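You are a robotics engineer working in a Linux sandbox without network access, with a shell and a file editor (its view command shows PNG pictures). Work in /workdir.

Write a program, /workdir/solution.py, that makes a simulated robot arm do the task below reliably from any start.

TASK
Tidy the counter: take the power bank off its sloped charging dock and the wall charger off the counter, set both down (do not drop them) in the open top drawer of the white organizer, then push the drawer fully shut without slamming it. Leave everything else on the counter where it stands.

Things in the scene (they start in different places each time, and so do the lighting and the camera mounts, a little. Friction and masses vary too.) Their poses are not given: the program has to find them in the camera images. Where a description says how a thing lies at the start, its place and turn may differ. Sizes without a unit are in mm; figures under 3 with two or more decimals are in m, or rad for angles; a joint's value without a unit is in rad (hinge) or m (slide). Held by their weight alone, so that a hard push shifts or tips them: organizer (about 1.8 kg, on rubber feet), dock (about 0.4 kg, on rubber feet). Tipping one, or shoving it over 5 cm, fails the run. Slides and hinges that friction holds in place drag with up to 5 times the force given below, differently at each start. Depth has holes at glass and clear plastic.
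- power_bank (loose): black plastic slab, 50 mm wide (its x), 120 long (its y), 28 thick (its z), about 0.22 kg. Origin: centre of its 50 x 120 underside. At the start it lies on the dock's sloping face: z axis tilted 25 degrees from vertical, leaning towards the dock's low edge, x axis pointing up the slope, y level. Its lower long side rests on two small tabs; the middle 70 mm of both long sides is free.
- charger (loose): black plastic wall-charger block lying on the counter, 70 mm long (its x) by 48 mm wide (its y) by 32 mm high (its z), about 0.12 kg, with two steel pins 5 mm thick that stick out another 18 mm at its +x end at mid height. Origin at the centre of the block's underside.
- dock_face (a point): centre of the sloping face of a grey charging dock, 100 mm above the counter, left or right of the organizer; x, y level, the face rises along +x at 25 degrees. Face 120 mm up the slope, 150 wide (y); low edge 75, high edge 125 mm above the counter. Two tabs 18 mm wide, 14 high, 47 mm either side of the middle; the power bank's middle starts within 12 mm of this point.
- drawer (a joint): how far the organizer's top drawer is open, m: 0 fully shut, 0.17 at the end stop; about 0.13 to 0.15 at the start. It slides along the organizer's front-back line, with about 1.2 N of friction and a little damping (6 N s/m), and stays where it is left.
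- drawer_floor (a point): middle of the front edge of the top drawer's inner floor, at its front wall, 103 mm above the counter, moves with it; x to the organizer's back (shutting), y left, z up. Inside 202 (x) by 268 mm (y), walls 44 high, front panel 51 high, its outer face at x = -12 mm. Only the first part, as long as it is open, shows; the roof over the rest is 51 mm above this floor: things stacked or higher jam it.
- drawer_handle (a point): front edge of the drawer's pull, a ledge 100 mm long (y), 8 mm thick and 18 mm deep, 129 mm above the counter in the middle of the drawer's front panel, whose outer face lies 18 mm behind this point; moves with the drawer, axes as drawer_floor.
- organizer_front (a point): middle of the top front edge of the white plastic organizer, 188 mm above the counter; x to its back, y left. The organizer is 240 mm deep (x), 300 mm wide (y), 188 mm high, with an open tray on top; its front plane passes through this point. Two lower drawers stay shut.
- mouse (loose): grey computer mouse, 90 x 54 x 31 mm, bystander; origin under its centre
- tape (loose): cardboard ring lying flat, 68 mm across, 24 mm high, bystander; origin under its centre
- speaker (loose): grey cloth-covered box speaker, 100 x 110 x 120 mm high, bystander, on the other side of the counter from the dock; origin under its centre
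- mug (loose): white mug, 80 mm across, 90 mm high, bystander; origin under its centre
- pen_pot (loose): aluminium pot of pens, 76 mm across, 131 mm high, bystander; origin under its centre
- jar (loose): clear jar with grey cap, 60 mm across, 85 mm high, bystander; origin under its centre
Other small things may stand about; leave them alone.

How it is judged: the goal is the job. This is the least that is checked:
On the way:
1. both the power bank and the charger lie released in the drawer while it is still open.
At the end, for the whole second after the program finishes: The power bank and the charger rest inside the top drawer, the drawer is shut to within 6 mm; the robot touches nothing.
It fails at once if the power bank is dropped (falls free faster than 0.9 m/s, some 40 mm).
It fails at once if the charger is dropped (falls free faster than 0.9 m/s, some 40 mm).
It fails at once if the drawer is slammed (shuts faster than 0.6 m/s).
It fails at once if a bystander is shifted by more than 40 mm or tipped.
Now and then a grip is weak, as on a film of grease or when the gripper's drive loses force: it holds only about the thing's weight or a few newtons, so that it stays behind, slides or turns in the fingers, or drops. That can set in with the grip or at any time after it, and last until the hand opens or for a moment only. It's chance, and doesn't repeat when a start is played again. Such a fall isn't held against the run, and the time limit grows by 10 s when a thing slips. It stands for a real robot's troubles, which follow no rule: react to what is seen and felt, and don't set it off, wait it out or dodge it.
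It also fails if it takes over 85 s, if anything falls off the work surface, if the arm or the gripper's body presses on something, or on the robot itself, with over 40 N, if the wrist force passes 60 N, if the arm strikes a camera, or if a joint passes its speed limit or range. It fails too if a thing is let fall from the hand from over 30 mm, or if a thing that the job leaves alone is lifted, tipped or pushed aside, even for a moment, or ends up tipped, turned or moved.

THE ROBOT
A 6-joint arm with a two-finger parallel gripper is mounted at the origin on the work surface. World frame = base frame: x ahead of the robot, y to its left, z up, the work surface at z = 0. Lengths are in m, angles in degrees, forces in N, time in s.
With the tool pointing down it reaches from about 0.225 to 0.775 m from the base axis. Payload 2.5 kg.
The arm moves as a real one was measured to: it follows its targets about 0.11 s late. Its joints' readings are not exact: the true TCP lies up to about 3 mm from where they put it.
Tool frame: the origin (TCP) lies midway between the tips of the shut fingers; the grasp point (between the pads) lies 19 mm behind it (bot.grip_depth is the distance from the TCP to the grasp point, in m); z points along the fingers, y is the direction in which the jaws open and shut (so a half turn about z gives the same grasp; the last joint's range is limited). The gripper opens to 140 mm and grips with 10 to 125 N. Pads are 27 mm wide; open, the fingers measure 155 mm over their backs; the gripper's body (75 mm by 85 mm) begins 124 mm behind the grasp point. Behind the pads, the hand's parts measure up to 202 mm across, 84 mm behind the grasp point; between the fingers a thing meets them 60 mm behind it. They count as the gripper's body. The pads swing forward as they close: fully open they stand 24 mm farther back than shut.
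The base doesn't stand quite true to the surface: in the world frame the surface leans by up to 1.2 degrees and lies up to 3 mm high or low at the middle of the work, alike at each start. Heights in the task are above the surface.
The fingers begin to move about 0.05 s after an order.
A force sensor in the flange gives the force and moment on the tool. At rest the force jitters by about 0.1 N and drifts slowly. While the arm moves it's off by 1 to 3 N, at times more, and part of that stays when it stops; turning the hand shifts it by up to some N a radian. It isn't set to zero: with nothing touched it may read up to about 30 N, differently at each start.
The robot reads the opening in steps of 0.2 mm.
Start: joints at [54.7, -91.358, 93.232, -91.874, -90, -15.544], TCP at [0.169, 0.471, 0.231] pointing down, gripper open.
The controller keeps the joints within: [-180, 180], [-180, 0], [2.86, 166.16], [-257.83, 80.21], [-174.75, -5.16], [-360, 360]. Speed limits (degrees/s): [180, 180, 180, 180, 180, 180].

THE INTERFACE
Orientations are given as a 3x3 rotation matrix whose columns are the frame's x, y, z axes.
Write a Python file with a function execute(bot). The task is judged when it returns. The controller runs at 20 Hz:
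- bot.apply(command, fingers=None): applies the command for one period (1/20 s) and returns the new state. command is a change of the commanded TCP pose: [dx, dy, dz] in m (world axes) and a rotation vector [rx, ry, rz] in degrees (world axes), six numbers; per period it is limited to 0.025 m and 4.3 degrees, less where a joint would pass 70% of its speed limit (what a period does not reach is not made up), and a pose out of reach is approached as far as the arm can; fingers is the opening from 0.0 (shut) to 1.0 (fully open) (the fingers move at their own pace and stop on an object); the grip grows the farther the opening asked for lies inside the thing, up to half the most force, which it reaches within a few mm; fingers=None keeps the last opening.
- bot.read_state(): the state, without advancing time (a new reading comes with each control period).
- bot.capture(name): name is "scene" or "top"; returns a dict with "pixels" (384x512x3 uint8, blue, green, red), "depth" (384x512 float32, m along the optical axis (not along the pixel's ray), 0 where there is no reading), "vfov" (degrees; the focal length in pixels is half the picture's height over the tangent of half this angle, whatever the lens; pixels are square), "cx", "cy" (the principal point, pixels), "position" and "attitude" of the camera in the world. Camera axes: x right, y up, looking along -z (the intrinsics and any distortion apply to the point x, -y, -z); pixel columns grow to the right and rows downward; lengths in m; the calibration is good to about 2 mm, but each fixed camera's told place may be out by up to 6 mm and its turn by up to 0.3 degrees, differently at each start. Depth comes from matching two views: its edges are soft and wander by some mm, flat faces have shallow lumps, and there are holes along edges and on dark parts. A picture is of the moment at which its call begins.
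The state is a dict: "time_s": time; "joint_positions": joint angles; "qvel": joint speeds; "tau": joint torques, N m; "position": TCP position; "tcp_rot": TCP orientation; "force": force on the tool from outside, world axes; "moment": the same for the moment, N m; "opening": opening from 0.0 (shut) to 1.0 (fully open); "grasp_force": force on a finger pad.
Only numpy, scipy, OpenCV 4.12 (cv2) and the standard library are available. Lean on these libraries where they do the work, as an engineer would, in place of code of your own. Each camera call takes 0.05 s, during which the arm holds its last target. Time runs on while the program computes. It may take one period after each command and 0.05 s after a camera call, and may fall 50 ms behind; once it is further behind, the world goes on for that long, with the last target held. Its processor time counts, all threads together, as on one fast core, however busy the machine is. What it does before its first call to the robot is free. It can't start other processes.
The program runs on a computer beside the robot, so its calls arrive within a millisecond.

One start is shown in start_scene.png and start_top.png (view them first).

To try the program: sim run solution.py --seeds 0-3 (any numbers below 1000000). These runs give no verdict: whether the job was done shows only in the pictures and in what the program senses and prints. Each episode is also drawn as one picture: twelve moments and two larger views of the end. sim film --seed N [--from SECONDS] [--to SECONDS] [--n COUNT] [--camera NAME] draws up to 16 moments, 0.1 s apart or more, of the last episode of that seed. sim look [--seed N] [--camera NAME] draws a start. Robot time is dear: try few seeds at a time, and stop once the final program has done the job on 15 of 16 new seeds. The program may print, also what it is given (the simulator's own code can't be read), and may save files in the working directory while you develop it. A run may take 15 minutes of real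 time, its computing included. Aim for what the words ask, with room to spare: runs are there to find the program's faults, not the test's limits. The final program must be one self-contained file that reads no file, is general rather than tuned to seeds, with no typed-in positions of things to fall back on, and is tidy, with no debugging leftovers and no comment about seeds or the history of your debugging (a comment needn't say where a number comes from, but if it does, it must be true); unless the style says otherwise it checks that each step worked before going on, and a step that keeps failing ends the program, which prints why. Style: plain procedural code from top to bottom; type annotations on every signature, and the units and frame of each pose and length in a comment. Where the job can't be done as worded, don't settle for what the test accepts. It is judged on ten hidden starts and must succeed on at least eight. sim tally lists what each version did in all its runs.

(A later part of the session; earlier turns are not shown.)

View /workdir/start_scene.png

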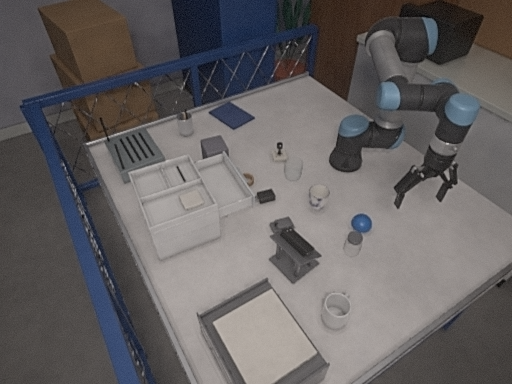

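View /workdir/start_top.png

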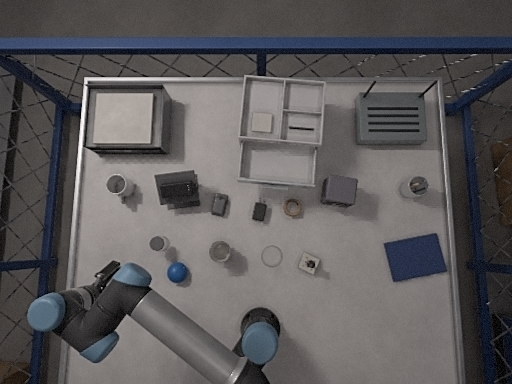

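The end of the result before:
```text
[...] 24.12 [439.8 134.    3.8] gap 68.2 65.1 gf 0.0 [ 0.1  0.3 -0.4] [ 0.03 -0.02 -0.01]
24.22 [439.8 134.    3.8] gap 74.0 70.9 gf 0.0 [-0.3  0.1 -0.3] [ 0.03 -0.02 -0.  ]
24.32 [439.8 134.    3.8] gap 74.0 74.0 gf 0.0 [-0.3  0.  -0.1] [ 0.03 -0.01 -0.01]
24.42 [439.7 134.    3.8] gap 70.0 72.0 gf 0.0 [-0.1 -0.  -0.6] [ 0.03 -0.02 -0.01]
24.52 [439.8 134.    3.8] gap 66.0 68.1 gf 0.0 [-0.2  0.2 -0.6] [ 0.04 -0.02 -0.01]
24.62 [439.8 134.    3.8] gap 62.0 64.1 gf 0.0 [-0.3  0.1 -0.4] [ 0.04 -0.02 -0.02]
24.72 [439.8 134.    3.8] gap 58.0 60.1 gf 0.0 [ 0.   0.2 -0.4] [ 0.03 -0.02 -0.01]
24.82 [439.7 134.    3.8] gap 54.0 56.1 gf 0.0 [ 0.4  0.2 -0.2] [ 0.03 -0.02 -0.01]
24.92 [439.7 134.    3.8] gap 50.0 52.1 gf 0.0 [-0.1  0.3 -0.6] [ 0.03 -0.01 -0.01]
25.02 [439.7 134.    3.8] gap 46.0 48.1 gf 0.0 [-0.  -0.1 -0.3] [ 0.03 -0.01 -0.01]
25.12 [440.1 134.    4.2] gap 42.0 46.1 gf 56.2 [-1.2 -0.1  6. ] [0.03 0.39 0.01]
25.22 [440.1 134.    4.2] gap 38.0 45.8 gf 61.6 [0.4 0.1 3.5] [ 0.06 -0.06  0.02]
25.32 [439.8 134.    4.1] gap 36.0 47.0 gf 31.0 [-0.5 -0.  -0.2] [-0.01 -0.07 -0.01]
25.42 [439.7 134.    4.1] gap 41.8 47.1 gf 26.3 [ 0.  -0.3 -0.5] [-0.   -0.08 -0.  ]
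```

```bash
cd /workdir; cat > e9.py <<'E'
from ed import *
fn('counter_spots','''
def counter_spots(furniture: Furniture, box: Box, obstacles: Array) -> list[tuple[float, Array]]:
    """Poses before the open drawer, penalised (m) if far from a box or near obstacle points (counter frame)."""
    girth = np.where(obstacles[:, 2] > 0.060, 0.070, 0.045)  # of an upright hand at each point's height, m
    spots = []
    for x, y in product((-0.10, -0.12, -0.14, -0.16), np.linspace(-0.27, 0.27, 19)):
        pose = furniture.organizer @ shift(x - furniture.opening, y, 0)
        room = (np.linalg.norm(obstacles[:, :2] - pose[:2, 3], axis=1) - girth).min()
        spots.append((0.2 * max(0.030 - room, 0) + 0.005 * np.linalg.norm(pose[:2, 3] - box.pose[:2, 3]), pose))
    return spots
''')
rep('counter_spots(furniture, obstacles)','counter_spots(furniture, box, obstacles)')
rep('''            print(f"Try {attempt} with the drawer failed: {failure}.")
''','''            print(f"Try {attempt} with the drawer failed: {failure}.")
        if felt_stop and arm.state["time_s"] > TIME_LIMIT - 8:
            print("The drawer's stop was felt; time is too short for a last look.")
            return
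''')
import ed,re
a=ed.s.index('PERIOD = 0.05');b=ed.s.index('UP = np')
ed.s=ed.s[:a]+'''# Forces, N.
TOUCH = 5.0          # more than the force reading wanders in slow moves
FIRM_GRIP = 40.0     # on a pad
DRAWER_FORCE = 10.0  # more than the drawer drags when it runs freely

PERIOD = 0.05      # of the controller, s
TIME_LIMIT = 85.0  # s
ATTEMPTS = 4       # at any one step
DEPTH_BLUR = 1.3   # softness of the depth picture's edges, pixels
'''+ed.s[b:]
save()
E
python3 e9.py; grep -v '#D' dev.py > solution.py; python3 chk.py solution.py; awk 'length>120{print FILENAME":"NR": "length}' solution.py; sed -n 1,480p solution.py
```

```bash
cd /workdir; sed -n '481,800p' solution.py
```

```bash
cd /workdir; sed -n '801,$p' solution.py
```

```text
dups set() unused ['execute'] 1115
solution.py:690: 121
solution.py:710: 124
solution.py:805: 123
"""Put the power bank and the charger into the organizer's top drawer, then shut it.

Units: lengths in m, angles in rad, forces in N, times in s, unless a comment says otherwise.
A pose is a 4x4 homogeneous matrix. Frames:
  world      the robot's base frame, used only when talking to the robot.
  counter    the world frame levelled on the counter as the top camera sees it; z is height.
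  organizer  origin on the counter under the middle of the front plane; x back, y left, z up.
  dock       origin at the centre of the sloping face; x up the slope, z normal to the face.
  tool       origin at the TCP; z along the fingers, y along the jaws' travel.
  box        origin at a box's centre, axes along its edges.
"""
from dataclasses import dataclass
from functools import partial
from itertools import product
from operator import itemgetter
from typing import Any, Callable, NamedTuple, Optional, Sequence

import cv2
import numpy as np
from scipy import ndimage
from scipy.spatial.transform import Rotation

Array = np.ndarray


class Box(NamedTuple):
    pose: Array  # box frame in its parent frame (counter, unless said otherwise), m
    half: Array  # half sizes, m, box frame


class Item(NamedTuple):
    name: str
    half: Array  # half sizes of the block, m, box frame, longest first
    pins: float  # how far pins may stick out along x, m


class View(NamedTuple):
    eye: Array     # camera position, m, counter frame
    rays: Array    # 3 x rows x columns, counter frame, scaled to fall by 1 in z
    height: Array  # per pixel, m above the counter, NaN in holes
    points: Array  # rows x columns x 3, m, counter frame
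    shade: Array   # brightness per pixel as a share of the counter's


class Furniture(NamedTuple):
    organizer: Array  # pose, m, counter frame
    opening: float    # how far the drawer is open, m
    dock: Array       # pose, m, counter frame


@dataclass
class Arm:
    bot: Any
    counter: Array  # counter frame in the world, as the top camera tells it, m
    frame: Array    # counter frame in the world, as the joint readings tell it, m
    target: Array   # commanded tool pose, m, counter frame
    gap: float      # commanded distance between the pads, m
    state: dict     # the latest reading
    held: Optional[float] = None  # width of the thing in the jaws, m


class Route(NamedTuple):
    """Tool poses (m, counter frame) into a tight spot: straight down to `near`, then in to `goal`."""
    above: Array
    near: Array
    goal: Array


class Grasp(NamedTuple):
    way_in: Route
    way_out: Route
    gap: float    # between the pads on the way in, m
    width: float  # of the item between the pads, m
    grip: Array   # pose of the held item, m, tool frame


class StepFailed(Exception):
    """A step did not work; the message says why."""


# The things, m.
POWER_BANK = Item("power bank", np.array([0.060, 0.025, 0.014]), 0.0)
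CHARGER = Item("charger", np.array([0.035, 0.024, 0.016]), 0.018)
MOUSE = Item("mouse", np.array([0.045, 0.027, 0.012]), 0.0)  # hump flattened; looks much like the charger
FLOOR = 0.103              # drawer floor, above the counter
ROOF = 0.154               # roof over the drawer and top of its front panel, above the counter
TRAY = 0.161               # floor of the tray on the organizer, above the counter
RIM = 0.188                # top of the organizer, above the counter
HANDLE = 0.129             # middle of the pull, above the counter
HANDLE_REACH = 0.030       # from the drawer's inner front wall to the pull's front edge
DRAWER_HALF_WIDTH = 0.134  # inside
DOCK_SLOPE = np.radians(25)
MID_REACH = np.array([0.5, 0.0, 0.0])  # m, world frame: where the counter is taken to be at z = 0

# The arm and the hand, m.
SHOULDER_HEIGHT, SHOULDER_OFFSET = 0.163, 0.134
UPPER_ARM, FOREARM, WRIST_LINK = 0.425, 0.392, 0.100
TOOL_LENGTH = 0.344  # from where the last two axes cross to the TCP
MAX_GAP = 0.140
PAD_HALF_WIDTH = 0.0135
PAD_THICKNESS = 0.0075
LINK = 0.100  # length of the links on which the pads swing

# Planning, m.
TRAVEL_HEIGHT = 0.235     # of the TCP above the counter
TIP_CLEARANCE = 0.007     # of the fingertips over what a thing lies on
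RELEASE_ROOM = 0.010      # how much wider than a thing the jaws open to let it go
AMPLE_CLEARANCE = 0.016
LEAST_CLEARANCE = 0.004
AJAR = 0.048              # a drawer opening that still admits the shut fingers

# Forces, N.
TOUCH = 5.0          # more than the force reading wanders in slow moves
FIRM_GRIP = 40.0     # on a pad
DRAWER_FORCE = 10.0  # more than the drawer drags when it runs freely

PERIOD = 0.05      # of the controller, s
TIME_LIMIT = 85.0  # s
ATTEMPTS = 4       # at any one step
DEPTH_BLUR = 1.3   # softness of the depth picture's edges, pixels
UP = np.array([0.0, 0.0, 1.0])


# ---------------------------------------------------------------- geometry

def shift(x: float, y: float, z: float) -> Array:
    """Pose of a pure translation, m."""
    pose = np.eye(4)
    pose[:3, 3] = x, y, z
    return pose


def turn(x: float, y: float, z: float) -> Array:
    """Pose of a pure rotation by a rotation vector, rad."""
    pose = np.eye(4)
    pose[:3, :3] = cv2.Rodrigues(np.array([x, y, z], float))[0]
    return pose


# Turns of an item's box frame for the three ways it can rest.
FLAT, ON_EDGE, ON_END = np.eye(4), turn(np.pi / 2, 0, 0), turn(0, 0, np.pi / 2) @ turn(0, np.pi / 2, 0)
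DOWNWARD = turn(np.pi, 0, 0)  # tool pointing down, jaws along y


def transform(pose: Array, points: Array) -> Array:
    """Points (m) given in the pose's own frame, in its parent frame."""
    return points @ pose[:3, :3].T + pose[:3, 3]


def local(pose: Array, points: Array) -> Array:
    """Points (m) given in the pose's parent frame, in its own frame."""
    return (points - pose[:3, 3]) @ pose[:3, :3]


def rotation_between(start: Array, goal: Array) -> Array:
    """Rotation vector (rad, in the poses' parent frame) that turns one pose into the other."""
    return Rotation.from_matrix(goal[:3, :3] @ start[:3, :3].T).as_rotvec()


def span(frame: Array, low: Sequence[float], high: Sequence[float]) -> Box:
    """The box between two corners (m) given in a frame."""
    return Box(frame @ shift(*np.add(low, high) / 2), np.subtract(high, low) / 2)


def corners(box: Box) -> Array:
    """The eight corners, m, in the box's parent frame."""
    return transform(box.pose, np.array(list(product((-1, 1), repeat=3))) * box.half)


def organizer_boxes(pose: Array, opening: float) -> list[Box]:
    """The organizer at a pose (counter frame) with its drawer out by `opening` m."""
    front, side = -opening, DRAWER_HALF_WIDTH
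    extents = [  # opposite corners, m, organizer frame
        ((0, -0.150, 0), (0.240, 0.150, TRAY)),                       # body
        ((0, -0.150, 0), (0.006, 0.150, RIM)),                        # its four walls
        ((0.234, -0.150, 0), (0.240, 0.150, RIM)),
        ((0, -0.150, 0), (0.240, -0.144, RIM)),
        ((0, 0.144, 0), (0.240, 0.150, RIM)),
        ((front, -side, FLOOR - 0.004), (0, side, FLOOR)),            # drawer floor
        ((front, side, FLOOR), (0, side + 0.004, FLOOR + 0.044)),     # drawer sides
        ((front, -side - 0.004, FLOOR), (0, -side, FLOOR + 0.044)),
        ((front - 0.012, -0.143, FLOOR - 0.004), (front, 0.143, ROOF)),  # front panel
        ((front - HANDLE_REACH, -0.050, HANDLE - 0.004), (front, 0.050, HANDLE + 0.004)),
    ]
    return [span(pose, low, high) for low, high in extents]


def dock_plate(pose: Array) -> Box:
    """The plate under the dock's face, whose pose is given in the counter frame, m."""
    return span(pose, (-0.060, -0.075, -0.006), (0.060, 0.075, 0))


def furniture_boxes(furniture: Furniture) -> list[Box]:
    """The organizer and the dock's plate, counter frame."""
    return organizer_boxes(furniture.organizer, furniture.opening) + [dock_plate(furniture.dock)]


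# ---------------------------------------------------------------- seeing

def photograph(bot: Any, frames: int) -> tuple[Array, Array, Array, Array]:
    """Average top pictures: camera position (m, world), rays (world), depth (m), brightness."""
    shots = [bot.capture("top") for _ in range(frames)]
    depths = np.stack([shot["depth"] for shot in shots])
    readings = (depths > 0).sum(axis=0)
    depth = np.where(readings > 0, depths.sum(axis=0) / np.maximum(readings, 1), np.nan)
    colour = sum(shot["pixels"].astype(np.float32) for shot in shots) / frames
    shot = shots[0]
    focal = depth.shape[0] / 2 / np.tan(np.radians(shot["vfov"]) / 2)  # pixels
    row, column = np.indices(depth.shape)
    rays = np.dstack([(column - shot["cx"]) / focal, (shot["cy"] - row) / focal, -np.ones(depth.shape)])
    return shot["position"], rays @ shot["attitude"].T, depth, np.max(cv2.split(colour), axis=0)


def find_counter(bot: Any) -> Array:
    """Pose of the counter frame in the world (m), from a plane fitted to the depth picture."""
    eye, rays, depth, _ = photograph(bot, 2)
    points = (eye + rays * depth[..., None])[::3, ::3].reshape(-1, 3) - MID_REACH
    points = points[np.linalg.norm(points, axis=1) < 0.55]
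    design = np.c_[points[:, :2], np.ones(len(points))]
    plane = np.zeros(3)  # slopes along x and y, height in m
    for band in (0.030, 0.012, 0.006, 0.005):  # m
        near = np.abs(design @ plane - points[:, 2]) < band
        if near.sum() < 500:
            raise StepFailed("the counter is not in view")
        plane = np.linalg.lstsq(design[near], points[near, 2], rcond=None)[0]
    return shift(*MID_REACH) @ turn(plane[1], -plane[0], 0) @ shift(*-MID_REACH)


def look(bot: Any, counter: Array, frames: int = 4) -> View:
    """A top view in the counter frame (given in the world, m), depth scaled to fit the counter."""
    eye, rays, depth, brightness = photograph(bot, frames)
    eye, rays = local(counter, eye), rays @ counter[:3, :3]
    fall = -rays[..., 2] * depth  # m below the camera
    bare = np.abs(fall - eye[2]) < 0.025
    fall *= eye[2] / np.median(fall[bare])
    rays = rays / -rays[..., 2:]
    return View(eye, np.ascontiguousarray(rays.transpose(2, 0, 1), np.float32), eye[2] - fall,
                eye + rays * fall[..., None], brightness / np.median(brightness[bare]))


def crop(view: View, mask: Array, border: int) -> View:
    """The view around a mask, its rays dithered within their pixels so that renders vary smoothly."""
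    left, top, width, rows = cv2.boundingRect(mask.astype(np.uint8))
    window = np.s_[max(top - border, 0):top + rows + border, max(left - border, 0):left + width + border]
    rays = view.rays[:, window[0], window[1]]
    row, column = np.indices(rays.shape[1:])
    rays = (rays + np.gradient(rays, axis=1) * ((row + 2 * column) % 5 - 2) / 5
            + np.gradient(rays, axis=2) * ((2 * row + column) % 5 - 2) / 5)
    return View(view.eye, rays.astype(np.float32), view.height[window], view.points[window], view.shade[window])


def render(view: View, boxes: list[Box]) -> Array:
    """Height (m above the counter) at which each pixel's ray first meets a box, or else 0."""
    rays = view.rays.reshape(3, -1)
    height = np.zeros(rays.shape[1], np.float32)
    for box in boxes:
        inverse = 1 / (box.pose[:3, :3].T.astype(np.float32) @ rays + 1e-12)
        middle = -local(box.pose, view.eye).astype(np.float32)[:, None] * inverse
        reach = box.half.astype(np.float32)[:, None] * np.abs(inverse)
        enter, leave = (middle - reach).max(axis=0), (middle + reach).min(axis=0)
        height = np.maximum(height, (float(view.eye[2]) - enter) * (enter < leave))
    return height.reshape(view.height.shape)


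def blur(image: Array, sigma: float) -> Array:
    """Gaussian blur, sigma in pixels."""
    return cv2.GaussianBlur(image.astype(np.float32), (0, 0), sigma)


def blobs(mask: Array, least: int, most: int) -> list[Array]:
    """Masks of the connected regions that have between `least` and `most` pixels."""
    count, labels, stats, _ = cv2.connectedComponentsWithStats(mask.astype(np.uint8), connectivity=4)
    return [labels == i for i in range(1, count) if least <= stats[i, cv2.CC_STAT_AREA] <= most]


def without_slivers(mask: Array, width: int) -> Array:
    """The mask without its parts narrower than `width` pixels."""
    return cv2.morphologyEx(mask.astype(np.uint8), cv2.MORPH_OPEN, np.ones((width, width))) > 0


def fit(errors: Callable[[Array], Array], start: Sequence[float], steps: Sequence[float],
        rounds: int = 10) -> tuple[Array, float]:
    """Robust Gauss-Newton fit of a rendered model; returns the parameters and the mean loss.

    Renders change pixel by pixel, so slopes are taken over `steps` of about a pixel's worth.
    """
    values = np.array(start, float)
    for _ in range(rounds):
        error = errors(values)
        slopes = np.stack([errors(values + step) - errors(values - step) for step in np.diag(steps)]) / 2
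        weighted = slopes / np.sqrt(1 + error ** 2)
        change = np.linalg.solve(weighted @ slopes.T + 0.1 * np.eye(len(steps)), -weighted @ error)
        values += np.clip(change, -3, 3) * steps
        if np.abs(change).max() < 0.06:
            break
    return values, float(np.mean(np.log1p(errors(values) ** 2)))


def height_errors(view: View, height: Array) -> Array:
    """Rendered against measured heights (m), per pixel, in units of the depth's usual error."""
    return np.nan_to_num(blur(height, DEPTH_BLUR) - view.height).ravel() / 0.005


def outline_errors(view: View, covered: Array, black: float) -> Array:
    """A rendered outline against the pixels about as dark as the shade `black`, per pixel."""
    ground = np.maximum(cv2.dilate(cv2.medianBlur(view.shade, 3), np.ones((3, 3))), black + 0.3)
    darkness = np.clip(1.6 * (ground - view.shade) / (ground - black) - 0.3, 0, 1)
    return 6 * (blur(covered, 0.7) - blur(darkness, 0.5)).ravel()


def organizer_errors(view: View, values: Array) -> Array:
    """Errors of the organizer at x, y (m), yaw (rad) in the counter frame and an opening (m)."""
    x, y, yaw, opening = values
    return height_errors(view, render(view, organizer_boxes(shift(x, y, 0) @ turn(0, 0, yaw), opening)))


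def find_organizer(view: View) -> tuple[Array, float]:
    """The organizer's pose (m, counter frame) and how far its drawer is open (m)."""
    tops = blobs(without_slivers((view.height > TRAY - 0.012) & (view.height < RIM + 0.020), 5), 4000, 9000)
    if not tops:
        raise StepFailed("the organizer is not in view")
    top = max(tops, key=np.count_nonzero)
    centre, sides, angle = cv2.minAreaRect(view.points[top][:, :2].astype(np.float32))
    yaw = np.radians(angle if sides[0] < sides[1] else angle + 90)
    if np.cos(yaw) * centre[0] + np.sin(yaw) * centre[1] < 0:  # the drawer faces the robot
        yaw -= np.pi
    pose = shift(*centre, 0) @ turn(0, 0, yaw) @ shift(-0.120, 0, 0)
    x, y, z = local(pose, view.points).transpose(2, 0, 1)  # m, organizer frame
    raised = (x > -0.200) & (x < 0.240) & (np.abs(y) < 0.120) & (z > FLOOR - 0.010)
    body = max(blobs(raised, 1, raised.size), key=np.count_nonzero)
    opening = -np.percentile(x[body], 0.5) - 0.022
    start = [pose[0, 3], pose[1, 3], yaw, opening]
    values, loss = fit(partial(organizer_errors, crop(view, top | body, 5)), start, [0.003, 0.003, 0.02, 0.003], 6)
    if loss > 1.5:
        raise StepFailed("what stands on the counter does not match the organizer")
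    return shift(values[0], values[1], 0) @ turn(0, 0, values[2]), float(values[3])


def dock_pose(x: float, y: float, yaw: float) -> Array:
    """The dock frame for a dock standing at x, y (m) and yaw (rad) in the counter frame."""
    return shift(x, y, 0.100) @ turn(0, 0, yaw) @ turn(0, -DOCK_SLOPE, 0)


def docked_bank(dock: Array, offset: float) -> Box:
    """The power bank (counter frame) on a dock's tabs, `offset` m along the dock's y."""
    return Box(dock @ shift(0, offset, POWER_BANK.half[2]) @ turn(0, 0, np.pi / 2), POWER_BANK.half)


def dock_errors(view: View, values: Array) -> Array:
    """Errors of the dock at x, y, yaw (counter frame) with the power bank at a y (m, dock frame)."""
    face = dock_pose(*values[:3])
    return height_errors(view, render(view, [dock_plate(face), docked_bank(face, values[3])]))


def find_furniture(view: View) -> tuple[Furniture, Box]:
    """The organizer and the dock, and the power bank as it lies on the dock (counter frame)."""
    organizer, opening = find_organizer(view)
    beside = blur(render(view, organizer_boxes(organizer, opening)), 2) < 0.010
    best, best_loss = None, 1.2
    for blob in blobs(without_slivers(beside & (view.height > 0.100) & (view.height < 0.150), 5), 300, 1500):
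        centre = view.points[blob].mean(axis=0)
        around = (np.linalg.norm(view.points - centre, axis=2) < 0.085) & (view.height > 0.065)
        points = view.points[around]
        slope = np.linalg.lstsq(np.c_[points[:, :2], np.ones(len(points))], points[:, 2], rcond=None)[0]
        start = [*points.mean(axis=0)[:2], np.arctan2(slope[1], slope[0]), 0]
        values, loss = fit(partial(dock_errors, crop(view, around, 5)), start, [0.003, 0.003, 0.04, 0.003])
        if loss < best_loss:
            best, best_loss = values, loss
    if best is None:
        raise StepFailed("the dock with the power bank is not in view")
    dock = dock_pose(*best[:3])
    return Furniture(organizer, opening, dock), docked_bank(dock, best[3])


def item_pose(base: Array, values: Array) -> Array:
    """`base` (counter frame) moved in its own frame by x, y, yaw and, if given, z, roll, pitch (m, rad)."""
    x, y, yaw, z, roll, pitch = np.r_[values, np.zeros(6 - len(values))]
    return base @ shift(x, y, z) @ turn(0, 0, yaw) @ turn(roll, pitch, 0)


def item_errors(view: View, backdrop: Array, base: Box, black: Optional[float], values: Array) -> Array:
    """Errors of a block moved from `base` before a backdrop of heights (m); by depth only without `black`."""
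    height = render(view, [Box(item_pose(base.pose, values), base.half)])
    errors = height_errors(view, np.maximum(height, backdrop))
    return errors if black is None else np.r_[errors, outline_errors(view, height > backdrop, black)]


def fit_item(view: View, furniture: Furniture, item: Item, blob: Array, fallen: bool) -> tuple[Box, float, float]:
    """The item's box (counter frame) that best explains a blob, the fit's loss, and their areas' ratio (up to 1).

    It is taken to lie flat, unless it may have `fallen` onto its edge or against something.
    """
    patch = crop(view, blob, 6)
    backdrop = render(patch, furniture_boxes(furniture))
    furniture_edges = ndimage.morphological_gradient(backdrop, 5) > 0.020
    patch = patch._replace(height=np.where(furniture_edges, np.nan, patch.height))
    top = np.percentile(view.height[blob], 60)  # m above the counter
    if over_dock(furniture, view.points[blob]).mean() > 0.5:
        support, black = furniture.dock, None  # glare can hide an outline on the dock
    else:
        support = shift(0, 0, max(level for level in (0, FLOOR, TRAY) if level < top))
        black = float(np.median(view.shade[blob]))
    points = local(support, view.points[blob])
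    thickness = np.percentile(points[:, 2], 80)  # m
    long_axis = np.linalg.eigh(np.cov(points[:, :2].T))[1][:, 1]
    yaw = np.arctan2(long_axis[1], long_axis[0])

    lays = [FLAT] + [lay for lay in (ON_EDGE, ON_END)
                     if fallen and abs(2 * np.abs(lay[2, :3]) @ item.half - thickness) < 0.015]
    best_loss = np.inf
    for lay, swing in product(lays, (0, np.pi / 3, -np.pi / 3)):
        half = np.abs(lay[:3, :3]) @ item.half
        base = Box(support @ shift(*points.mean(axis=0)[:2], half[2]) @ turn(0, 0, yaw + swing), half)
        values, loss = fit(partial(item_errors, patch, backdrop, base, black), np.zeros(3), [0.002, 0.002, 0.07])
        if loss < best_loss:
            best, best_lay, best_loss = Box(item_pose(base.pose, values), half), lay, loss
    if fallen:
        values, loss = fit(partial(item_errors, patch, backdrop, best, black), np.zeros(6),
                           [0.002, 0.002, 0.07, 0.003, 0.1, 0.1], 20)
        if loss < 0.75 * best_loss and (np.hypot(values[4], values[5]) > 0.15 or values[3] > 0.008):
            best, best_loss = Box(item_pose(best.pose, values), best.half), loss
    areas = np.count_nonzero(render(patch, [best]) > backdrop), np.count_nonzero(blob)
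    return Box(best.pose @ best_lay, item.half), best_loss, min(areas) / max(areas)


def over_dock(furniture: Furniture, points: Array) -> Array:
    """Which points (m, counter frame) lie on the dock's face or just above it."""
    return np.all(np.abs(local(furniture.dock, points) - 0.020 * UP) < (0.070, 0.085, 0.040), axis=-1)


def arm_pixels(view: View) -> Array:
    """Mask of the robot, the only thing taller than the organizer, with its soft edges."""
    robot = (view.height > RIM + 0.060) | (np.hypot(view.points[..., 0], view.points[..., 1]) < 0.110)
    return ndimage.maximum_filter(robot, 9)


def dark_things(view: View, furniture: Furniture) -> list[Array]:
    """Masks of the small dark things that rise above the counter or the furniture."""
    relief = view.height - blur(render(view, furniture_boxes(furniture)), DEPTH_BLUR)  # m
    on_dock = over_dock(furniture, view.points)
    docked = on_dock & (local(furniture.dock, view.points)[..., 2] > 0.014)
    loose = ~on_dock & (relief > 0.008) & (view.shade < 0.65)
    usable = ~arm_pixels(view) & (np.hypot(view.points[..., 0], view.points[..., 1]) < 0.8)
    return [blob for mask in (docked, loose) for blob in blobs(without_slivers(mask & usable, 3), 50, 1100)]


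def find_charger(view: View, furniture: Furniture) -> Box:
    """The charger lying on the counter (counter frame): dark, and more its size than the mouse's."""
    best, best_misfit = None, 0.17
    for blob in dark_things(view, furniture):
        if not 0.020 < np.median(view.height[blob]) < 0.050:
            continue
        box, loss, area_ratio = fit_item(view, furniture, CHARGER, blob, fallen=False)
        if loss > 0.9 or area_ratio < 0.6:
            continue
        mouse_loss = fit_item(view, furniture, MOUSE, blob, fallen=False)[1]
        misfit = 0.3 * np.median(view.shade[blob]) + loss - mouse_loss
        if misfit < best_misfit:
            best, best_misfit = box, misfit
    if best is None:
        raise StepFailed("the charger is not in view")
    return best


def find_again(view: View, first: View, furniture: Furniture, item: Item, last: Box, other: Box) -> Box:
    """The item's box (counter frame) after it was handled.

    It is either near where it was `last` seen or where the `first` view showed nothing like it,
    and it is not the `other` item.
    """
    new = np.abs(view.height - first.height) > 0.010
    other_top = ndimage.maximum_filter(render(view, [other]), 5)  # m above the counter
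    is_other = (other_top > 0) & ~(view.height > other_top + 0.012)
    view = view._replace(shade=np.where(is_other, np.float32(1), view.shade),
                         points=np.where(is_other[..., None], np.nan, view.points))
    best, best_misfit = None, 1.8
    for blob in dark_things(view, furniture):
        stayed = np.linalg.norm(view.points[blob].mean(axis=0) - last.pose[:3, 3]) < 0.045
        if stayed or new[blob].mean() > 0.4:
            box, loss, area_ratio = fit_item(view, furniture, item, blob, fallen=True)
```

```text
            misfit = loss - 1.5 * np.log(area_ratio + 1e-6)
            if misfit < best_misfit:
                best, best_misfit = box, misfit
    if best is None:
        raise StepFailed(f"the {item.name} is no longer in view")
    return best


def disturbed(view: View, earlier: View, box: Box) -> bool:
    """Whether the heights have changed between two views where a box (counter frame) lay."""
    change = np.abs(view.height - earlier.height)[render(view, [box]) > 0]  # m
    return bool(np.mean(change > 0.015) > 0.1)


def finger_errors(view: View, tool: Array, black: float, offset: Array) -> Array:
    """Errors of the shut fingers at a tool pose moved by an x, y offset (m, counter frame)."""
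    pose = shift(*offset, 0) @ tool
    fingers = [span(pose, (-PAD_HALF_WIDTH, -PAD_THICKNESS, -0.038), (PAD_HALF_WIDTH, PAD_THICKNESS, 0)),
               span(pose, (-PAD_HALF_WIDTH, -0.013, -0.150), (PAD_HALF_WIDTH, 0.013, -0.038))]
    return outline_errors(view, render(view, fingers) > 0, black)


# ---------------------------------------------------------------- planning

def tip_setback(gap: float) -> float:
    """How far the fingertips stand behind the TCP (m) with the pads `gap` m apart."""
    return LINK - np.sqrt(LINK ** 2 - (gap / 2 - 0.005) ** 2)


def hand_boxes(gap: float) -> list[Box]:
    """The hand's outline in the tool frame with the pads `gap` m apart."""
    tips = tip_setback(gap)
    outline = [  # half sizes along x and y, and how far behind the TCP the part begins, m
        (PAD_HALF_WIDTH, gap / 2 + PAD_THICKNESS, tips),  # pads
        (PAD_HALF_WIDTH, gap / 2 + 0.013, tips + 0.037),  # fingers
        (0.017, gap / 2 + 0.032, tips + 0.072),           # links
        (0.019, 0.066, 0.140),                            # knuckles
        (0.040, 0.040, 0.198),                            # body and wrist
    ]
    return [span(np.eye(4), (-x, -y, -0.400), (x, y, -back)) for x, y, back in outline]


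def item_boxes(item: Item, pose: Array) -> list[Box]:
    """An item's block at a pose (m, any frame) and room for its pins, at either end as they hardly show."""
    pins = [Box(pose, np.array([item.half[0] + item.pins, 0.013, 0.003]))] if item.pins else []
    return [Box(pose, item.half)] + pins


def surface_points(box: Box) -> Array:
    """Points about 6 mm apart on a box's faces, m, in its parent frame."""
    axes = [np.linspace(-1, 1, int(half / 0.003) + 2) for half in box.half]
    grid = np.stack(np.meshgrid(*axes), axis=-1).reshape(-1, 3)
    return transform(box.pose, grid[np.abs(grid).max(axis=1) == 1] * box.half)


def organizer_points(furniture: Furniture) -> Array:
    """Points (m, counter frame) on the organizer, leaving out the drawer's floor and the room above it."""
    points = np.vstack([surface_points(box) for box in organizer_boxes(furniture.organizer, furniture.opening)])
    x, y, z = local(furniture.organizer, points).T  # m, organizer frame
    inside = (x > 0.001 - furniture.opening) & (np.abs(y) < DRAWER_HALF_WIDTH - 0.001)
    return points[~(inside & (z > FLOOR - 0.001) & (z < ROOF))]


def clutter_points(view: View, furniture: Furniture, target: Box, others: list[Box]) -> Array:
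    """Points (m, counter frame) on all that stands on the counter, except the organizer and the target."""
    known = organizer_boxes(furniture.organizer, furniture.opening) + [target] + others
    unknown = ~ndimage.maximum_filter(render(view, known) > 0, 7) & ~arm_pixels(view)
    holes = without_slivers(np.isnan(view.height) & unknown, 3)
    glass = [view.eye + view.rays[:, holes].T * (view.eye[2] - height)  # taken to be as tall as a tumbler
             for height in (0.02, 0.05, 0.08, 0.11)]
    tabs = [span(furniture.dock, (-0.032, y - 0.009, 0), (-0.025, y + 0.009, 0.014)) for y in (-0.047, 0.047)]
    seen = view.points[unknown & (view.height > 0.012)]
    seen[:, 2] = np.maximum(seen[:, 2], 0.026)  # thin rims look lower than they are
    return np.vstack([seen, *glass, *map(surface_points, others + tabs)])


def points_near(points: Array, centre: Array, radius: float) -> Array:
    """The points within a level distance (m) of a centre, all in the counter frame."""
    return points[np.linalg.norm(points[:, :2] - centre[:2], axis=1) < radius]


def clearance(tool: Array, boxes: list[Box], points: Array) -> float:
    """Least distance (m) from boxes in the tool frame to points; tool pose and points in the counter frame."""
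    least = 1.0
    for box in boxes:
        pose = tool @ box.pose
        outside = np.abs(pose[:3, :3].T @ points.T - (pose[:3, 3] @ pose[:3, :3])[:, None]) - box.half[:, None]
        least = (np.maximum(outside, 0) ** 2).sum(axis=0).min(initial=least)
    return float(np.sqrt(least))


def make_route(goal: Array, standoff: float, sidestep: float = 0.0) -> Route:
    """The route to a tool pose (counter frame) from `standoff` m back along the fingers.

    A leaning hand comes in lower from a further `sidestep` m to the side it leans to.
    """
    leaning = -goal[:2, 2] / max(np.linalg.norm(goal[:2, 2]), 1e-3)
    near = shift(*sidestep * leaning, 0) @ goal @ shift(0, 0, -standoff)
    return Route(shift(0, 0, max(TRAVEL_HEIGHT - near[2, 3], 0)) @ near, near, goal)


def route_clearance(route: Route, boxes: list[Box], points: Array, needed: float) -> float:
    """Least clearance (m) of tool-frame boxes on the way out from the goal; gives up below `needed`."""
    least = AMPLE_CLEARANCE
    for start, end in ((route.goal, route.near), (route.near, route.above)):
        stretch = end[:3, 3] - start[:3, 3]
        for share in np.linspace(0, 1, int(np.linalg.norm(stretch) / 0.018) + 2)[1:]:
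            least = min(least, clearance(shift(*share * stretch) @ start, boxes, points))
            if least <= needed:
                return least
    return least


def joint_angles(tool: Array) -> Array:
    """The six joint angles (rad, elbow up) for a tool pose (m, counter frame), near enough for planning."""
    wrist = tool[:3, 3] - TOOL_LENGTH * tool[:3, 2]
    heading = np.arctan2(wrist[1], wrist[0]) - np.arcsin(min(SHOULDER_OFFSET / np.hypot(*wrist[:2]), 1))
    shoulder = turn(0, 0, heading) @ shift(0, SHOULDER_OFFSET, SHOULDER_HEIGHT)  # the wrist lies in its x-z plane
    x_axis, y_axis, z_axis = tool[:3, :3].T @ shoulder[:3, :3]
    pitch = np.arctan2(z_axis[0], -z_axis[2])
    out, _, up = local(shoulder, wrist) - WRIST_LINK * np.array([np.cos(pitch), 0, np.sin(pitch)])
    elbow = np.arccos(np.clip((out ** 2 + up ** 2 - UPPER_ARM ** 2 - FOREARM ** 2) / (2 * UPPER_ARM * FOREARM), -1, 1))
    lift = -np.arctan2(up, out) - np.arctan2(FOREARM * np.sin(elbow), UPPER_ARM + FOREARM * np.cos(elbow))
    return np.array([heading, lift, elbow, -np.pi / 2 - pitch - lift - elbow,
                     -np.arccos(z_axis[1]), np.arctan2(-x_axis[1], -y_axis[1])])


def within_reach(tool: Array) -> bool:
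    """Whether the arm takes a tool pose (m, counter frame) without stretching out or folding onto itself."""
    wrist = tool[:3, 3] - TOOL_LENGTH * tool[:3, 2]
    return bool(np.hypot(*wrist[:2]) > 0.19 and tool[2, 2] < -np.cos(np.radians(50))
                and np.radians(25) < joint_angles(tool)[2] < np.radians(156))


def upright(box: Box) -> Box:
    """The same box with its axes renamed so that z points most nearly up and x is the longer of the rest."""
    up = int(np.argmax(np.abs(box.pose[2, :3])))
    along, across = sorted(set(range(3)) - {up})
    pose = box.pose.copy()
    pose[:3, 0], pose[:3, 2] = box.pose[:3, along], box.pose[:3, up] * np.sign(box.pose[2, up])
    pose[:3, 1] = np.cross(pose[:3, 2], pose[:3, 0])
    return Box(pose, box.half[[along, across, up]])


def plan_grasp(item: Item, box: Box, obstacles: Array) -> Optional[Grasp]:
    """The best way, if any, to pinch an item among obstacle points (all in the counter frame).

    Square, central and across the width is preferred: anything else has to earn a penalty in m of clearance.
    """
    block = upright(box)
    half_x, half_y, half_z = block.half
    underside = block.pose @ shift(0, 0, -half_z)
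    points = points_near(obstacles, box.pose[:3, 3], 0.20)
    points = points[local(underside, points)[:, 2] > 0.012]
    apart = points[np.any(np.abs(local(box.pose, points)) > box.half + 0.010, axis=1)]  # not what it rests against
    overhead = points[local(underside, points)[:, 2] > 2 * half_z + 0.030]
    on_end = 2 * half_z > ROOF - FLOOR  # then it has to be tipped over on the way
    sides = [(0.0, underside, half_x, half_y)]
    if not item.pins:
        sides.append((0.008, underside @ turn(0, 0, np.pi / 2), half_y, half_x))
    ways = [(0.04, 0), (0.08, 0), (0.12, 0), (0.04, 0.025), (0.04, 0.05)]  # standoff and sidestep, m
    options = [(penalty + 0.008 * abs(lean) + 0.15 * abs(offset) + 0.25 * (0.026 - room) + 0.005 * sum(way),
                side @ shift(offset, 0, 0), 2 * across, lean, room, way)
               for (penalty, side, along, across), lean, offset, room, way
               in product(sides, np.radians([-45, 45] if on_end else np.arange(-45, 46, 7.5)),
                          (0, -0.01, 0.01, -0.02, 0.02), (0.026, 0.016), ways)
               if abs(offset) < along - 0.012 and 2 * across + room < MAX_GAP]
    best, best_score = None, -np.inf
    for penalty, foot, width, lean, room, way in sorted(options, key=itemgetter(0)):
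        needed = max(best_score + penalty, LEAST_CLEARANCE)
        if needed >= AMPLE_CLEARANCE:
            break
        tips = max(TIP_CLEARANCE + PAD_HALF_WIDTH * abs(np.sin(lean)), 2 * half_z - 0.030)  # m over the underside
        pinch = foot @ shift(0, 0, tips + 0.011 * np.cos(lean)) @ DOWNWARD @ turn(0, lean, 0)
        route = make_route(pinch @ shift(0, 0, 0.011 + tip_setback(width)), *way)
        hand = hand_boxes(width + room)
        free = clearance(route.goal, hand, points)
        if free <= needed or not all(map(within_reach, route)):
            continue
        grip = np.linalg.inv(route.goal) @ box.pose
        free_in = min(free, route_clearance(route, hand, points, needed))
        for swerve in (0, -0.025, 0.025, -0.05, 0.05):  # m along the jaws, to draw the item out from under an edge
            cost = penalty + 0.08 * abs(swerve)
            needed = max(best_score + cost, LEAST_CLEARANCE)
            out = Route(route.above @ shift(0, swerve, 0), route.near @ shift(0, swerve, 0), route.goal)
            if free_in <= needed or not all(map(within_reach, out)):
                continue
            free = min(free_in, route_clearance(out, hand, points, needed),
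                       route_clearance(out, item_boxes(item, grip), apart if lean or swerve else overhead, needed))
            if free > needed:
                best, best_score = Grasp(route, out, width + room, width, grip), free - cost
    return best


def plan_placement(item: Item, grasp: Grasp, spots: list[tuple[float, Array]], obstacles: Array) -> Route:
    """The best route on which to lay down a grasped item.

    Each spot is a penalty (m of clearance) and a pose on a level support; poses and obstacle
    points are in the counter frame.
    """
    places = np.array([spot[:3, 3] for _, spot in spots])
    low, high = places.min(axis=0) + (-0.15, -0.15, 0.008), places.max(axis=0) + (0.15, 0.15, 0.3)
    points = obstacles[np.all((obstacles > low) & (obstacles < high), axis=1)]
    options = []
    for lay, flip, yaw in product((FLAT, ON_EDGE), (0, np.pi), np.radians(np.arange(0, 360, 30))):
        lying = turn(0, 0, yaw) @ turn(flip, 0, 0) @ lay
        hold = shift(0, 0, np.abs(lying[2, :3]) @ item.half) @ lying @ np.linalg.inv(grasp.grip)  # tool over a spot
        if hold[2, 2] < -0.6:
            swing = np.linalg.norm(rotation_between(grasp.way_in.goal, spots[0][1] @ hold))
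            options += [(penalty + 0.001 * swing + 0.002 * abs(np.sin(2 * yaw)), spot @ hold) for penalty, spot in spots]
    boxes = item_boxes(item, grasp.grip) + hand_boxes(grasp.width + RELEASE_ROOM)
    best, best_score = None, -np.inf
    for penalty, goal in sorted(options, key=itemgetter(0)):
        needed = max(best_score + penalty, LEAST_CLEARANCE)
        if needed >= AMPLE_CLEARANCE:
            break
        if any(clearance(goal, [box], points) <= needed for box in boxes):
            continue
        route = make_route(goal, 0.075)
        free = min(clearance(goal, boxes, points), route_clearance(route, boxes, points, needed))
        if free > needed and all(map(within_reach, route)):
            best, best_score = route, free - penalty
    if best is None:
        raise StepFailed("there is no room to set it down")
    return best


def drawer_spots(furniture: Furniture) -> list[tuple[float, Array]]:
    """Poses on the drawer's open floor (counter frame), with penalties (m) that leave half of it free."""
    return [(0.3 * max(0.060 - abs(y), 0) + 0.01 * abs(x + furniture.opening / 2), furniture.organizer @ shift(x, y, FLOOR))
            for x in np.arange(0.040 - furniture.opening, -0.020, 0.004) for y in np.linspace(-0.09, 0.09, 19)]


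def counter_spots(furniture: Furniture, box: Box, obstacles: Array) -> list[tuple[float, Array]]:
    """Poses before the open drawer, penalised (m) if far from a box or near obstacle points (counter frame)."""
    girth = np.where(obstacles[:, 2] > 0.060, 0.070, 0.045)  # of an upright hand at each point's height, m
    spots = []
    for x, y in product((-0.10, -0.12, -0.14, -0.16), np.linspace(-0.27, 0.27, 19)):
        pose = furniture.organizer @ shift(x - furniture.opening, y, 0)
        room = (np.linalg.norm(obstacles[:, :2] - pose[:2, 3], axis=1) - girth).min()
        spots.append((0.2 * max(0.030 - room, 0) + 0.005 * np.linalg.norm(pose[:2, 3] - box.pose[:2, 3]), pose))
    return spots


def lies_in_drawer(furniture: Furniture, box: Box) -> bool:
    """Whether a box (counter frame) rests on the drawer's floor, low enough to pass under the roof."""
    x, y, z = local(furniture.organizer, corners(box)).T  # m, organizer frame
    return bool(x.min() > -furniture.opening - 0.006 and np.abs(y).max() < DRAWER_HALF_WIDTH + 0.006
                and abs(z.min() - FLOOR) < 0.012 and z.max() < ROOF)


# ---------------------------------------------------------------- moving

def tool_pose(arm: Arm) -> Array:
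    """The measured tool pose, m, counter frame."""
    pose = shift(*arm.state["position"])
    pose[:3, :3] = arm.state["tcp_rot"]
    return np.linalg.inv(arm.frame) @ pose


def short_of(arm: Arm, goal: Array) -> float:
    """How far (m) the hand has yet to go along its fingers to a tool pose (counter frame)."""
    return float(-local(goal, arm.target[:3, 3])[2])


def step(arm: Arm, target: Array) -> None:
    """Command a tool pose (m, counter frame) for one period, and notice a thing leaving the jaws."""
    old, new = arm.frame @ arm.target, arm.frame @ target
    command = np.r_[new[:3, 3] - old[:3, 3], np.degrees(rotation_between(old, new))]
    arm.state = arm.bot.apply(command, arm.gap / MAX_GAP)
    arm.target = target
    if arm.held is not None and arm.state["opening"] * MAX_GAP < arm.held - 0.007:
        arm.held = None
        raise StepFailed("it slipped out of the fingers")


def wait(arm: Arm, seconds: float) -> None:
    """Hold the commanded pose."""
    for _ in range(round(seconds / PERIOD)):
        step(arm, arm.target)


def between(start: Array, goal: Array, share: float) -> Array:
    """The pose a share (0 to 1) of the straight way from one pose to another, in their frame."""
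    pose = turn(*share * rotation_between(start, goal)) @ start
    pose[:3, 3] = (1 - share) * start[:3, 3] + share * goal[:3, 3]
    return pose


def schedule(start: Array, goal: Array, speed: float) -> Array:
    """Share of a straight move (counter frame) done after each period, within `speed` m/s and the arm's limits."""
    distance = np.linalg.norm(goal[:3, 3] - start[:3, 3])
    angle = np.linalg.norm(rotation_between(start, goal))
    shares = np.linspace(0, 1, 21)
    joints = np.unwrap([joint_angles(between(start, goal, share)) for share in shares], axis=0)
    durations = np.maximum(np.abs(np.diff(joints, axis=0)).max(axis=1) / np.radians(110),
                           max(distance / speed, angle / np.radians(80), PERIOD) * shares[1])
    times = np.r_[0, np.cumsum(durations)]
    ramp = max(min(speed, np.sqrt(distance)), min(angle, 0.3))  # s, to speed up at about 1 m/s^2
    pace = np.convolve(np.ones(int(times[-1] / PERIOD) + 1), np.ones(int(ramp / PERIOD) + 1))
    return np.interp(np.cumsum(pace) / pace.sum() * times[-1], times, shares)


def move(arm: Arm, goal: Array, speed: float, force_limit: float = np.inf) -> bool:
    """Move straight to a tool pose (m, counter frame) at up to `speed` m/s; returns whether it got there.

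    It stops short as soon as the force on the tool has changed by over `force_limit` N.
    """
    start, before = arm.target, arm.state["force"]
    lag = np.ones(2 if np.isfinite(force_limit) else 0)  # keep watching until the arm has caught up
    for share in np.r_[schedule(start, goal, speed), lag]:
        step(arm, between(start, goal, share))
        if np.linalg.norm(arm.state["force"] - before) > force_limit:
            step(arm, tool_pose(arm))
            return False
    return True


def travel(arm: Arm, goal: Array) -> None:
    """Go to a tool pose (m, counter frame) through the free space above the things and settle there."""
```

```text
    for _ in range(ATTEMPTS):
        move(arm, goal, 0.45 if arm.held is None else 0.30)
        wait(arm, 0.25)
        reached = tool_pose(arm)
        if np.linalg.norm(reached[:3, 3] - goal[:3, 3]) < 0.001 and np.linalg.norm(rotation_between(reached, goal)) < 0.01:
            return
        wait(arm, 0.25)
        arm.target = tool_pose(arm)  # the controller drops whatever a period could not reach
    raise StepFailed("the arm does not reach its target")


def set_gap(arm: Arm, gap: float, speed: float) -> None:
    """Move the pads to `gap` m apart at `speed` m/s."""
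    for arm.gap in np.linspace(arm.gap, gap, int(abs(gap - arm.gap) / speed / PERIOD) + 2)[1:]:
        step(arm, arm.target)
    wait(arm, 0.1)


def handier(arm: Arm, tool: Array) -> Array:
    """No turn or a half turn about the tool's z: whichever reaches a pose (counter frame) sooner and unwound."""
    twist = rotation_between(arm.target, tool) @ tool[:3, 2]
    twists = np.array([twist, twist - np.copysign(np.pi, twist)])
    last_joint_turns = twists + joint_angles(tool)[0] - joint_angles(arm.target)[0]
    wound = np.abs(np.radians(arm.state["joint_positions"][5]) + last_joint_turns)
    costs = np.maximum(np.abs(twists), 0.75 * np.abs(last_joint_turns)) + 2 * np.maximum(wound - np.radians(130), 0)
    return turn(0, 0, np.pi * np.argmin(costs))


def rise(arm: Arm) -> None:
    """Go straight up to the travel height."""
    if arm.target[2, 3] < TRAVEL_HEIGHT - 0.001:
        move(arm, shift(0, 0, TRAVEL_HEIGHT - arm.target[2, 3]) @ arm.target, 0.25)


def look_from_aside(arm: Arm, lookout: Array) -> View:
    """Take the hand to the lookout pose (m, counter frame), out of the camera's way, and look."""
    rise(arm)
    travel(arm, lookout @ handier(arm, lookout))
    return look(arm.bot, arm.counter)


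# ---------------------------------------------------------------- the job

def align_with_camera(arm: Arm, view: View, furniture: Furniture) -> None:
    """Show the shut fingers to the top camera against the white drawer and cancel the offset between the two."""
    backdrop = transform(furniture.organizer, np.array([-furniture.opening / 2, 0, FLOOR]))
    spot = backdrop + (view.eye - backdrop) * (TRAVEL_HEIGHT - FLOOR) / (view.eye[2] - FLOOR)
    arm.gap = 0.0
    for heading in np.radians([-30, -10, -50]):
        tool = shift(*spot) @ turn(0, 0, heading) @ turn(np.radians(42), 0, 0) @ DOWNWARD
        travel(arm, tool @ handier(arm, tool))
        view = look(arm.bot, arm.counter, 2)
        miss = view.eye[:2, None, None] + view.rays[:2] * (view.eye[2] - spot[2]) - spot[:2, None, None]
        patch = crop(view, np.hypot(*miss) < 0.028, 0)
        errors = partial(finger_errors, patch, tool_pose(arm), float(np.percentile(patch.shade, 15)))
        offset, loss = min((fit(errors, start, [0.002, 0.002]) for start in product((-0.007, 0.007), repeat=2)),
                           key=itemgetter(1))
        if loss < 0.8 and np.linalg.norm(offset) < 0.022:
            arm.frame = arm.frame @ shift(*-offset, 0)
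            arm.target = shift(*offset, 0) @ arm.target
            return
    raise StepFailed("the camera does not see the fingers where the arm holds them")


def close_jaws(arm: Arm, width: float) -> None:
    """Close on a thing `width` m wide, giving way so as not to shove what it lies on."""
    before = arm.state["force"]
    for _ in range(int((arm.gap - width) / 0.002) + 8):
        arm.gap = max(arm.gap - 0.002, width - 0.012)
        push = (arm.state["force"] - before) @ arm.state["tcp_rot"]  # N, tool frame
        give = (0, 3e-4, 0) if arm.state["grasp_force"] < 10 else (3e-5, 3e-5, 2e-5)  # m/N each period
        step(arm, arm.target @ shift(*np.clip((push - np.clip(push, -1.5, 1.5)) * give, -0.001, 0.001)))


def take_hold(arm: Arm, grasp: Grasp) -> None:
    """Grip the item between the pads, and check that the grip has its width and is firm."""
    for _ in range(2):
        close_jaws(arm, grasp.width)
        gap = arm.state["opening"] * MAX_GAP
        if not -0.005 < gap - grasp.width < 0.001:  # the pads give a little
            raise StepFailed(f"the jaws closed to {gap * 1000:.0f} mm instead of {grasp.width * 1000:.0f} mm")
        if arm.state["grasp_force"] > FIRM_GRIP:
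            arm.held = gap
            return
        set_gap(arm, grasp.gap, 0.06)
    raise StepFailed("the grip stays weak")


def back_out(arm: Arm, route: Route, gap: float) -> None:
    """Open the pads to `gap` m and leave the way the hand came."""
    arm.held = None
    arm.gap = max(arm.gap, arm.state["opening"] * MAX_GAP - 0.003)
    set_gap(arm, gap, 0.04)
    if arm.target[2, 3] < route.near[2, 3]:
        move(arm, route.near, 0.15)
    rise(arm)


def pick(arm: Arm, grasp: Grasp) -> None:
    """Reach in, take the item and lift it to the travel height."""
    route = grasp.way_in
    arm.gap = grasp.gap
    travel(arm, route.above)
    try:
        if not move(arm, route.near, 0.20, 3 * TOUCH):
            raise StepFailed("the hand met something on the way down")
        if not move(arm, route.goal, 0.04, TOUCH):
            move(arm, arm.target @ shift(0, 0, -0.006), 0.04)
            if short_of(arm, route.goal) > 0.014:
                raise StepFailed("the fingers landed on something")
        take_hold(arm, grasp)
        route = grasp.way_out
        lifted = move(arm, route.near, 0.08, 3 * TOUCH) and arm.state["grasp_force"] > FIRM_GRIP
        if not (lifted and move(arm, route.above, 0.20, 3 * TOUCH)):
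            if arm.target[2, 3] > route.near[2, 3]:
                move(arm, route.near, 0.10)
            move(arm, route.goal, 0.025, TOUCH)
            raise StepFailed("it snagged or the grip went weak, so it was put back")
    except StepFailed:
        back_out(arm, route, grasp.gap)
        raise


def lower_until_touch(arm: Arm, route: Route) -> None:
    """Lower the held item along a route, ever slower, until it is felt to touch."""
    stages = [(route.near, 0.10, 2 * TOUCH),  # tool pose (counter frame), m/s, N
              (route.goal @ shift(0, 0, -0.020), 0.035, TOUCH),
              (route.goal @ shift(0, 0, 0.015), 0.014, TOUCH)]
    if all(move(arm, *stage) for stage in stages):
        raise StepFailed("nothing was felt where it should have touched down")


def ease_flat(arm: Arm, goal: Array) -> None:
    """Bring down an item that has turned in the fingers and stands on one end.

    With the grip eased it pivots between the pads as the hand goes on to its pose (counter frame).
    """
    move(arm, arm.target @ shift(0, 0, -0.002), 0.03)
    arm.gap = arm.state["opening"] * MAX_GAP
    while arm.state["grasp_force"] > 14 and arm.gap < arm.held + 0.003:
        arm.gap += 0.0002
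        step(arm, arm.target)
    wait(arm, 0.1)
    move(arm, goal, 0.02, 2.5 * TOUCH)


def set_down(arm: Arm, route: Route, width: float) -> None:
    """Carry the held item, `width` m wide, along a route, let go once it rests, and back out."""
    travel(arm, route.above)
    try:
        lower_until_touch(arm, route)
        if short_of(arm, route.goal) > 0.008:
            ease_flat(arm, route.goal)
    finally:
        back_out(arm, route, width + RELEASE_ROOM)


def carry(arm: Arm, item: Item, grasp: Grasp, spots: list[tuple[float, Array]], obstacles: Array) -> None:
    """Take an item and lay it on the best of some spots among obstacle points (m, counter frame)."""
    flip = handier(arm, grasp.way_in.goal)
    way_in, way_out = (Route(*(pose @ flip for pose in route)) for route in (grasp.way_in, grasp.way_out))
    grasp = grasp._replace(way_in=way_in, way_out=way_out, grip=flip @ grasp.grip)
    placement = plan_placement(item, grasp, spots, obstacles)
    pick(arm, grasp)
    set_down(arm, placement, grasp.width)


def lower_fingers(arm: Arm, furniture: Furniture, x: float, height: float) -> Array:
    """Lower the shut fingers on the drawer's middle line to x and a height (m, organizer frame).

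    Returns the force reading there, with nothing touched (N, world axes).
    """
    tool = furniture.organizer @ shift(x, 0, height) @ DOWNWARD
    route = make_route(tool @ handier(arm, tool), 0.045)
    arm.gap = 0.0
    travel(arm, route.above)
    move(arm, route.near, 0.20)
    if not move(arm, route.goal, 0.06, TOUCH):
        raise StepFailed("the fingers met something on the way down to the drawer")
    readings = []
    for _ in range(3):
        wait(arm, PERIOD)
        readings.append(arm.state["force"])
    return np.mean(readings, axis=0)


def slide_fingers(arm: Arm, furniture: Furniture, x: float, speed: float, tare: Array, force_limit: float) -> float:
    """Slide the TCP to x (m, organizer frame) at `speed` m/s, unless the drag passes `force_limit` N first.

    Returns the last drag, N, over the untouched reading `tare` (N, world axes). The pads cling to the
    drawer, so the hand gives way sideways and bears down a little: lifting would loosen the organizer's feet.
    """
    axes = (arm.frame @ furniture.organizer)[:3, :3]
    stretch = x - local(furniture.organizer, arm.target[:3, 3])[0]
    goal = shift(*stretch * furniture.organizer[:3, 0]) @ arm.target
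    drags = []
    for advance in np.diff(schedule(arm.target, goal, speed), prepend=0) * stretch:
        along, across, up = (arm.state["force"] - tare) @ axes
        drags.append(-along * np.sign(stretch))
        if drags[-1] > force_limit:
            step(arm, tool_pose(arm))
            return drags[-1]
        bearing = 0.6 * drags[-1] if stretch > 0 else 1.0  # N; more on a pull would tip the organizer
        give = 3e-5 * np.array([across, up - bearing]) * (drags[-1] > 2)  # m
        step(arm, shift(*furniture.organizer[:3, :3] @ np.r_[advance, give]) @ arm.target)
    return float(np.median(drags[-8:]))


def leave_drawer(arm: Arm, furniture: Furniture, stretch: float) -> None:
    """Back off by `stretch` m along the organizer's x, then rise."""
    move(arm, shift(*stretch * furniture.organizer[:3, 0]) @ arm.target, 0.10)
    rise(arm)


def push_drawer(arm: Arm, furniture: Furniture, opening: float) -> bool:
    """Push the drawer in by its pull to an opening (m); for 0, creep home and return whether its stop was felt."""
    shut = -HANDLE_REACH - PAD_HALF_WIDTH  # x of the TCP against the shut drawer, m, organizer frame
    tare = lower_fingers(arm, furniture, shut - furniture.opening - 0.018, HANDLE - 0.014)
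    drag = slide_fingers(arm, furniture, shut - max(opening, 0.007), 0.07, tare, DRAWER_FORCE)
    felt_stop = False
    if drag <= DRAWER_FORCE and opening == 0:
        stop_force = drag + 3 if furniture.opening > 0.030 else DRAWER_FORCE  # N; a short push shows no drag
        felt_stop = slide_fingers(arm, furniture, shut + 0.010, 0.010, tare, stop_force) > stop_force
    leave_drawer(arm, furniture, -0.015)
    if drag > DRAWER_FORCE:
        raise StepFailed("the drawer jams on its way in")
    return felt_stop


def pull_drawer(arm: Arm, furniture: Furniture, opening: float) -> None:
    """Draw the drawer out to an opening (m) with the fingers behind its front wall."""
    tare = lower_fingers(arm, furniture, -furniture.opening / 2, ROOF - 0.015)
    drag = slide_fingers(arm, furniture, PAD_HALF_WIDTH - opening - 0.005, 0.07, tare, DRAWER_FORCE)
    leave_drawer(arm, furniture, 0.008)
    if drag > DRAWER_FORCE:
        raise StepFailed("the drawer jams on its way out")


def stow(arm: Arm, view: View, furniture: Furniture, item: Item, box: Box, others: list[Box]) -> None:
    """Move an item from its box (counter frame) into the drawer, or at least out of the drawer's way.

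    Where the open drawer keeps the hand off it, the drawer is pushed in for as long as it takes
    to lay the item on a free part of the counter.
    """
    clutter = clutter_points(view, furniture, box, others)
    obstacles = np.vstack([clutter, organizer_points(furniture)])
    grasp = plan_grasp(item, box, obstacles)
    if grasp is not None:
        carry(arm, item, grasp, drawer_spots(furniture), obstacles)
        return
    ajar = furniture._replace(opening=AJAR)
    grasp = plan_grasp(item, box, np.vstack([clutter, organizer_points(ajar)]))
    if grasp is None:
        raise StepFailed("there is no room for the hand around it")
    push_drawer(arm, furniture, AJAR)
    try:
        carry(arm, item, grasp, counter_spots(furniture, box, obstacles), obstacles)
    finally:
        pull_drawer(arm, ajar, furniture.opening)


def tidy_counter(bot: Any) -> None:
    """The whole job; raises StepFailed when a step keeps failing."""
    # Find everything while the arm is still out of the way; it returns there for every later look.
    counter = find_counter(bot)
    first = view = look(bot, counter)
    furniture, bank = find_furniture(view)
    boxes = {POWER_BANK.name: bank, CHARGER.name: find_charger(view, furniture)}  # counter frame
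    arm = Arm(bot, counter, counter, np.eye(4), MAX_GAP, bot.read_state())
    arm.target = lookout = tool_pose(arm)
    align_with_camera(arm, view, furniture)

    # Stow one item at a time, looking after each try, until both are seen to lie in the drawer.
    tries = dict.fromkeys(boxes, 0)
    while not all(lies_in_drawer(furniture, box) for box in boxes.values()):
        item, other = POWER_BANK, CHARGER
        if lies_in_drawer(furniture, boxes[item.name]):
            item, other = other, item
        if tries[item.name] == ATTEMPTS:
            raise StepFailed(f"the {item.name} is not in the drawer after {ATTEMPTS} tries")
        tries[item.name] += 1
        try:
            stow(arm, view, furniture, item, boxes[item.name], item_boxes(other, boxes[other.name].pose))
        except StepFailed as failure:
            print(f"Try {tries[item.name]} with the {item.name} failed: {failure}.")
        earlier, view = view, look_from_aside(arm, lookout)
        furniture = Furniture(*find_organizer(view), furniture.dock)
        boxes[item.name] = find_again(view, first, furniture, item, boxes[item.name], boxes[other.name])
        if disturbed(view, earlier, boxes[other.name]):
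            boxes[other.name] = find_again(view, first, furniture, other, boxes[other.name], boxes[item.name])

    # Shut the drawer: the camera must see it shut, by a stricter measure if its stop was not felt.
    for attempt in range(1, ATTEMPTS + 1):
        try:
            felt_stop = push_drawer(arm, furniture, 0.0)
        except StepFailed as failure:
            felt_stop = False
            print(f"Try {attempt} with the drawer failed: {failure}.")
        if felt_stop and arm.state["time_s"] > TIME_LIMIT - 8:
            print("The drawer's stop was felt; time is too short for a last look.")
            return
        furniture = Furniture(*find_organizer(look_from_aside(arm, lookout)), furniture.dock)
        if furniture.opening < (0.006 if felt_stop else 0.002):  # m
            return
    raise StepFailed(f"the drawer is not shut after {ATTEMPTS} tries")


def execute(bot: Any) -> None:
    """Do the job, or say why it could not be done."""
    try:
        tidy_counter(bot)
    except StepFailed as failure:
        print(f"Stopped: {failure}.")
    else:
        print("Done: both things are in the drawer and it is shut.")
```

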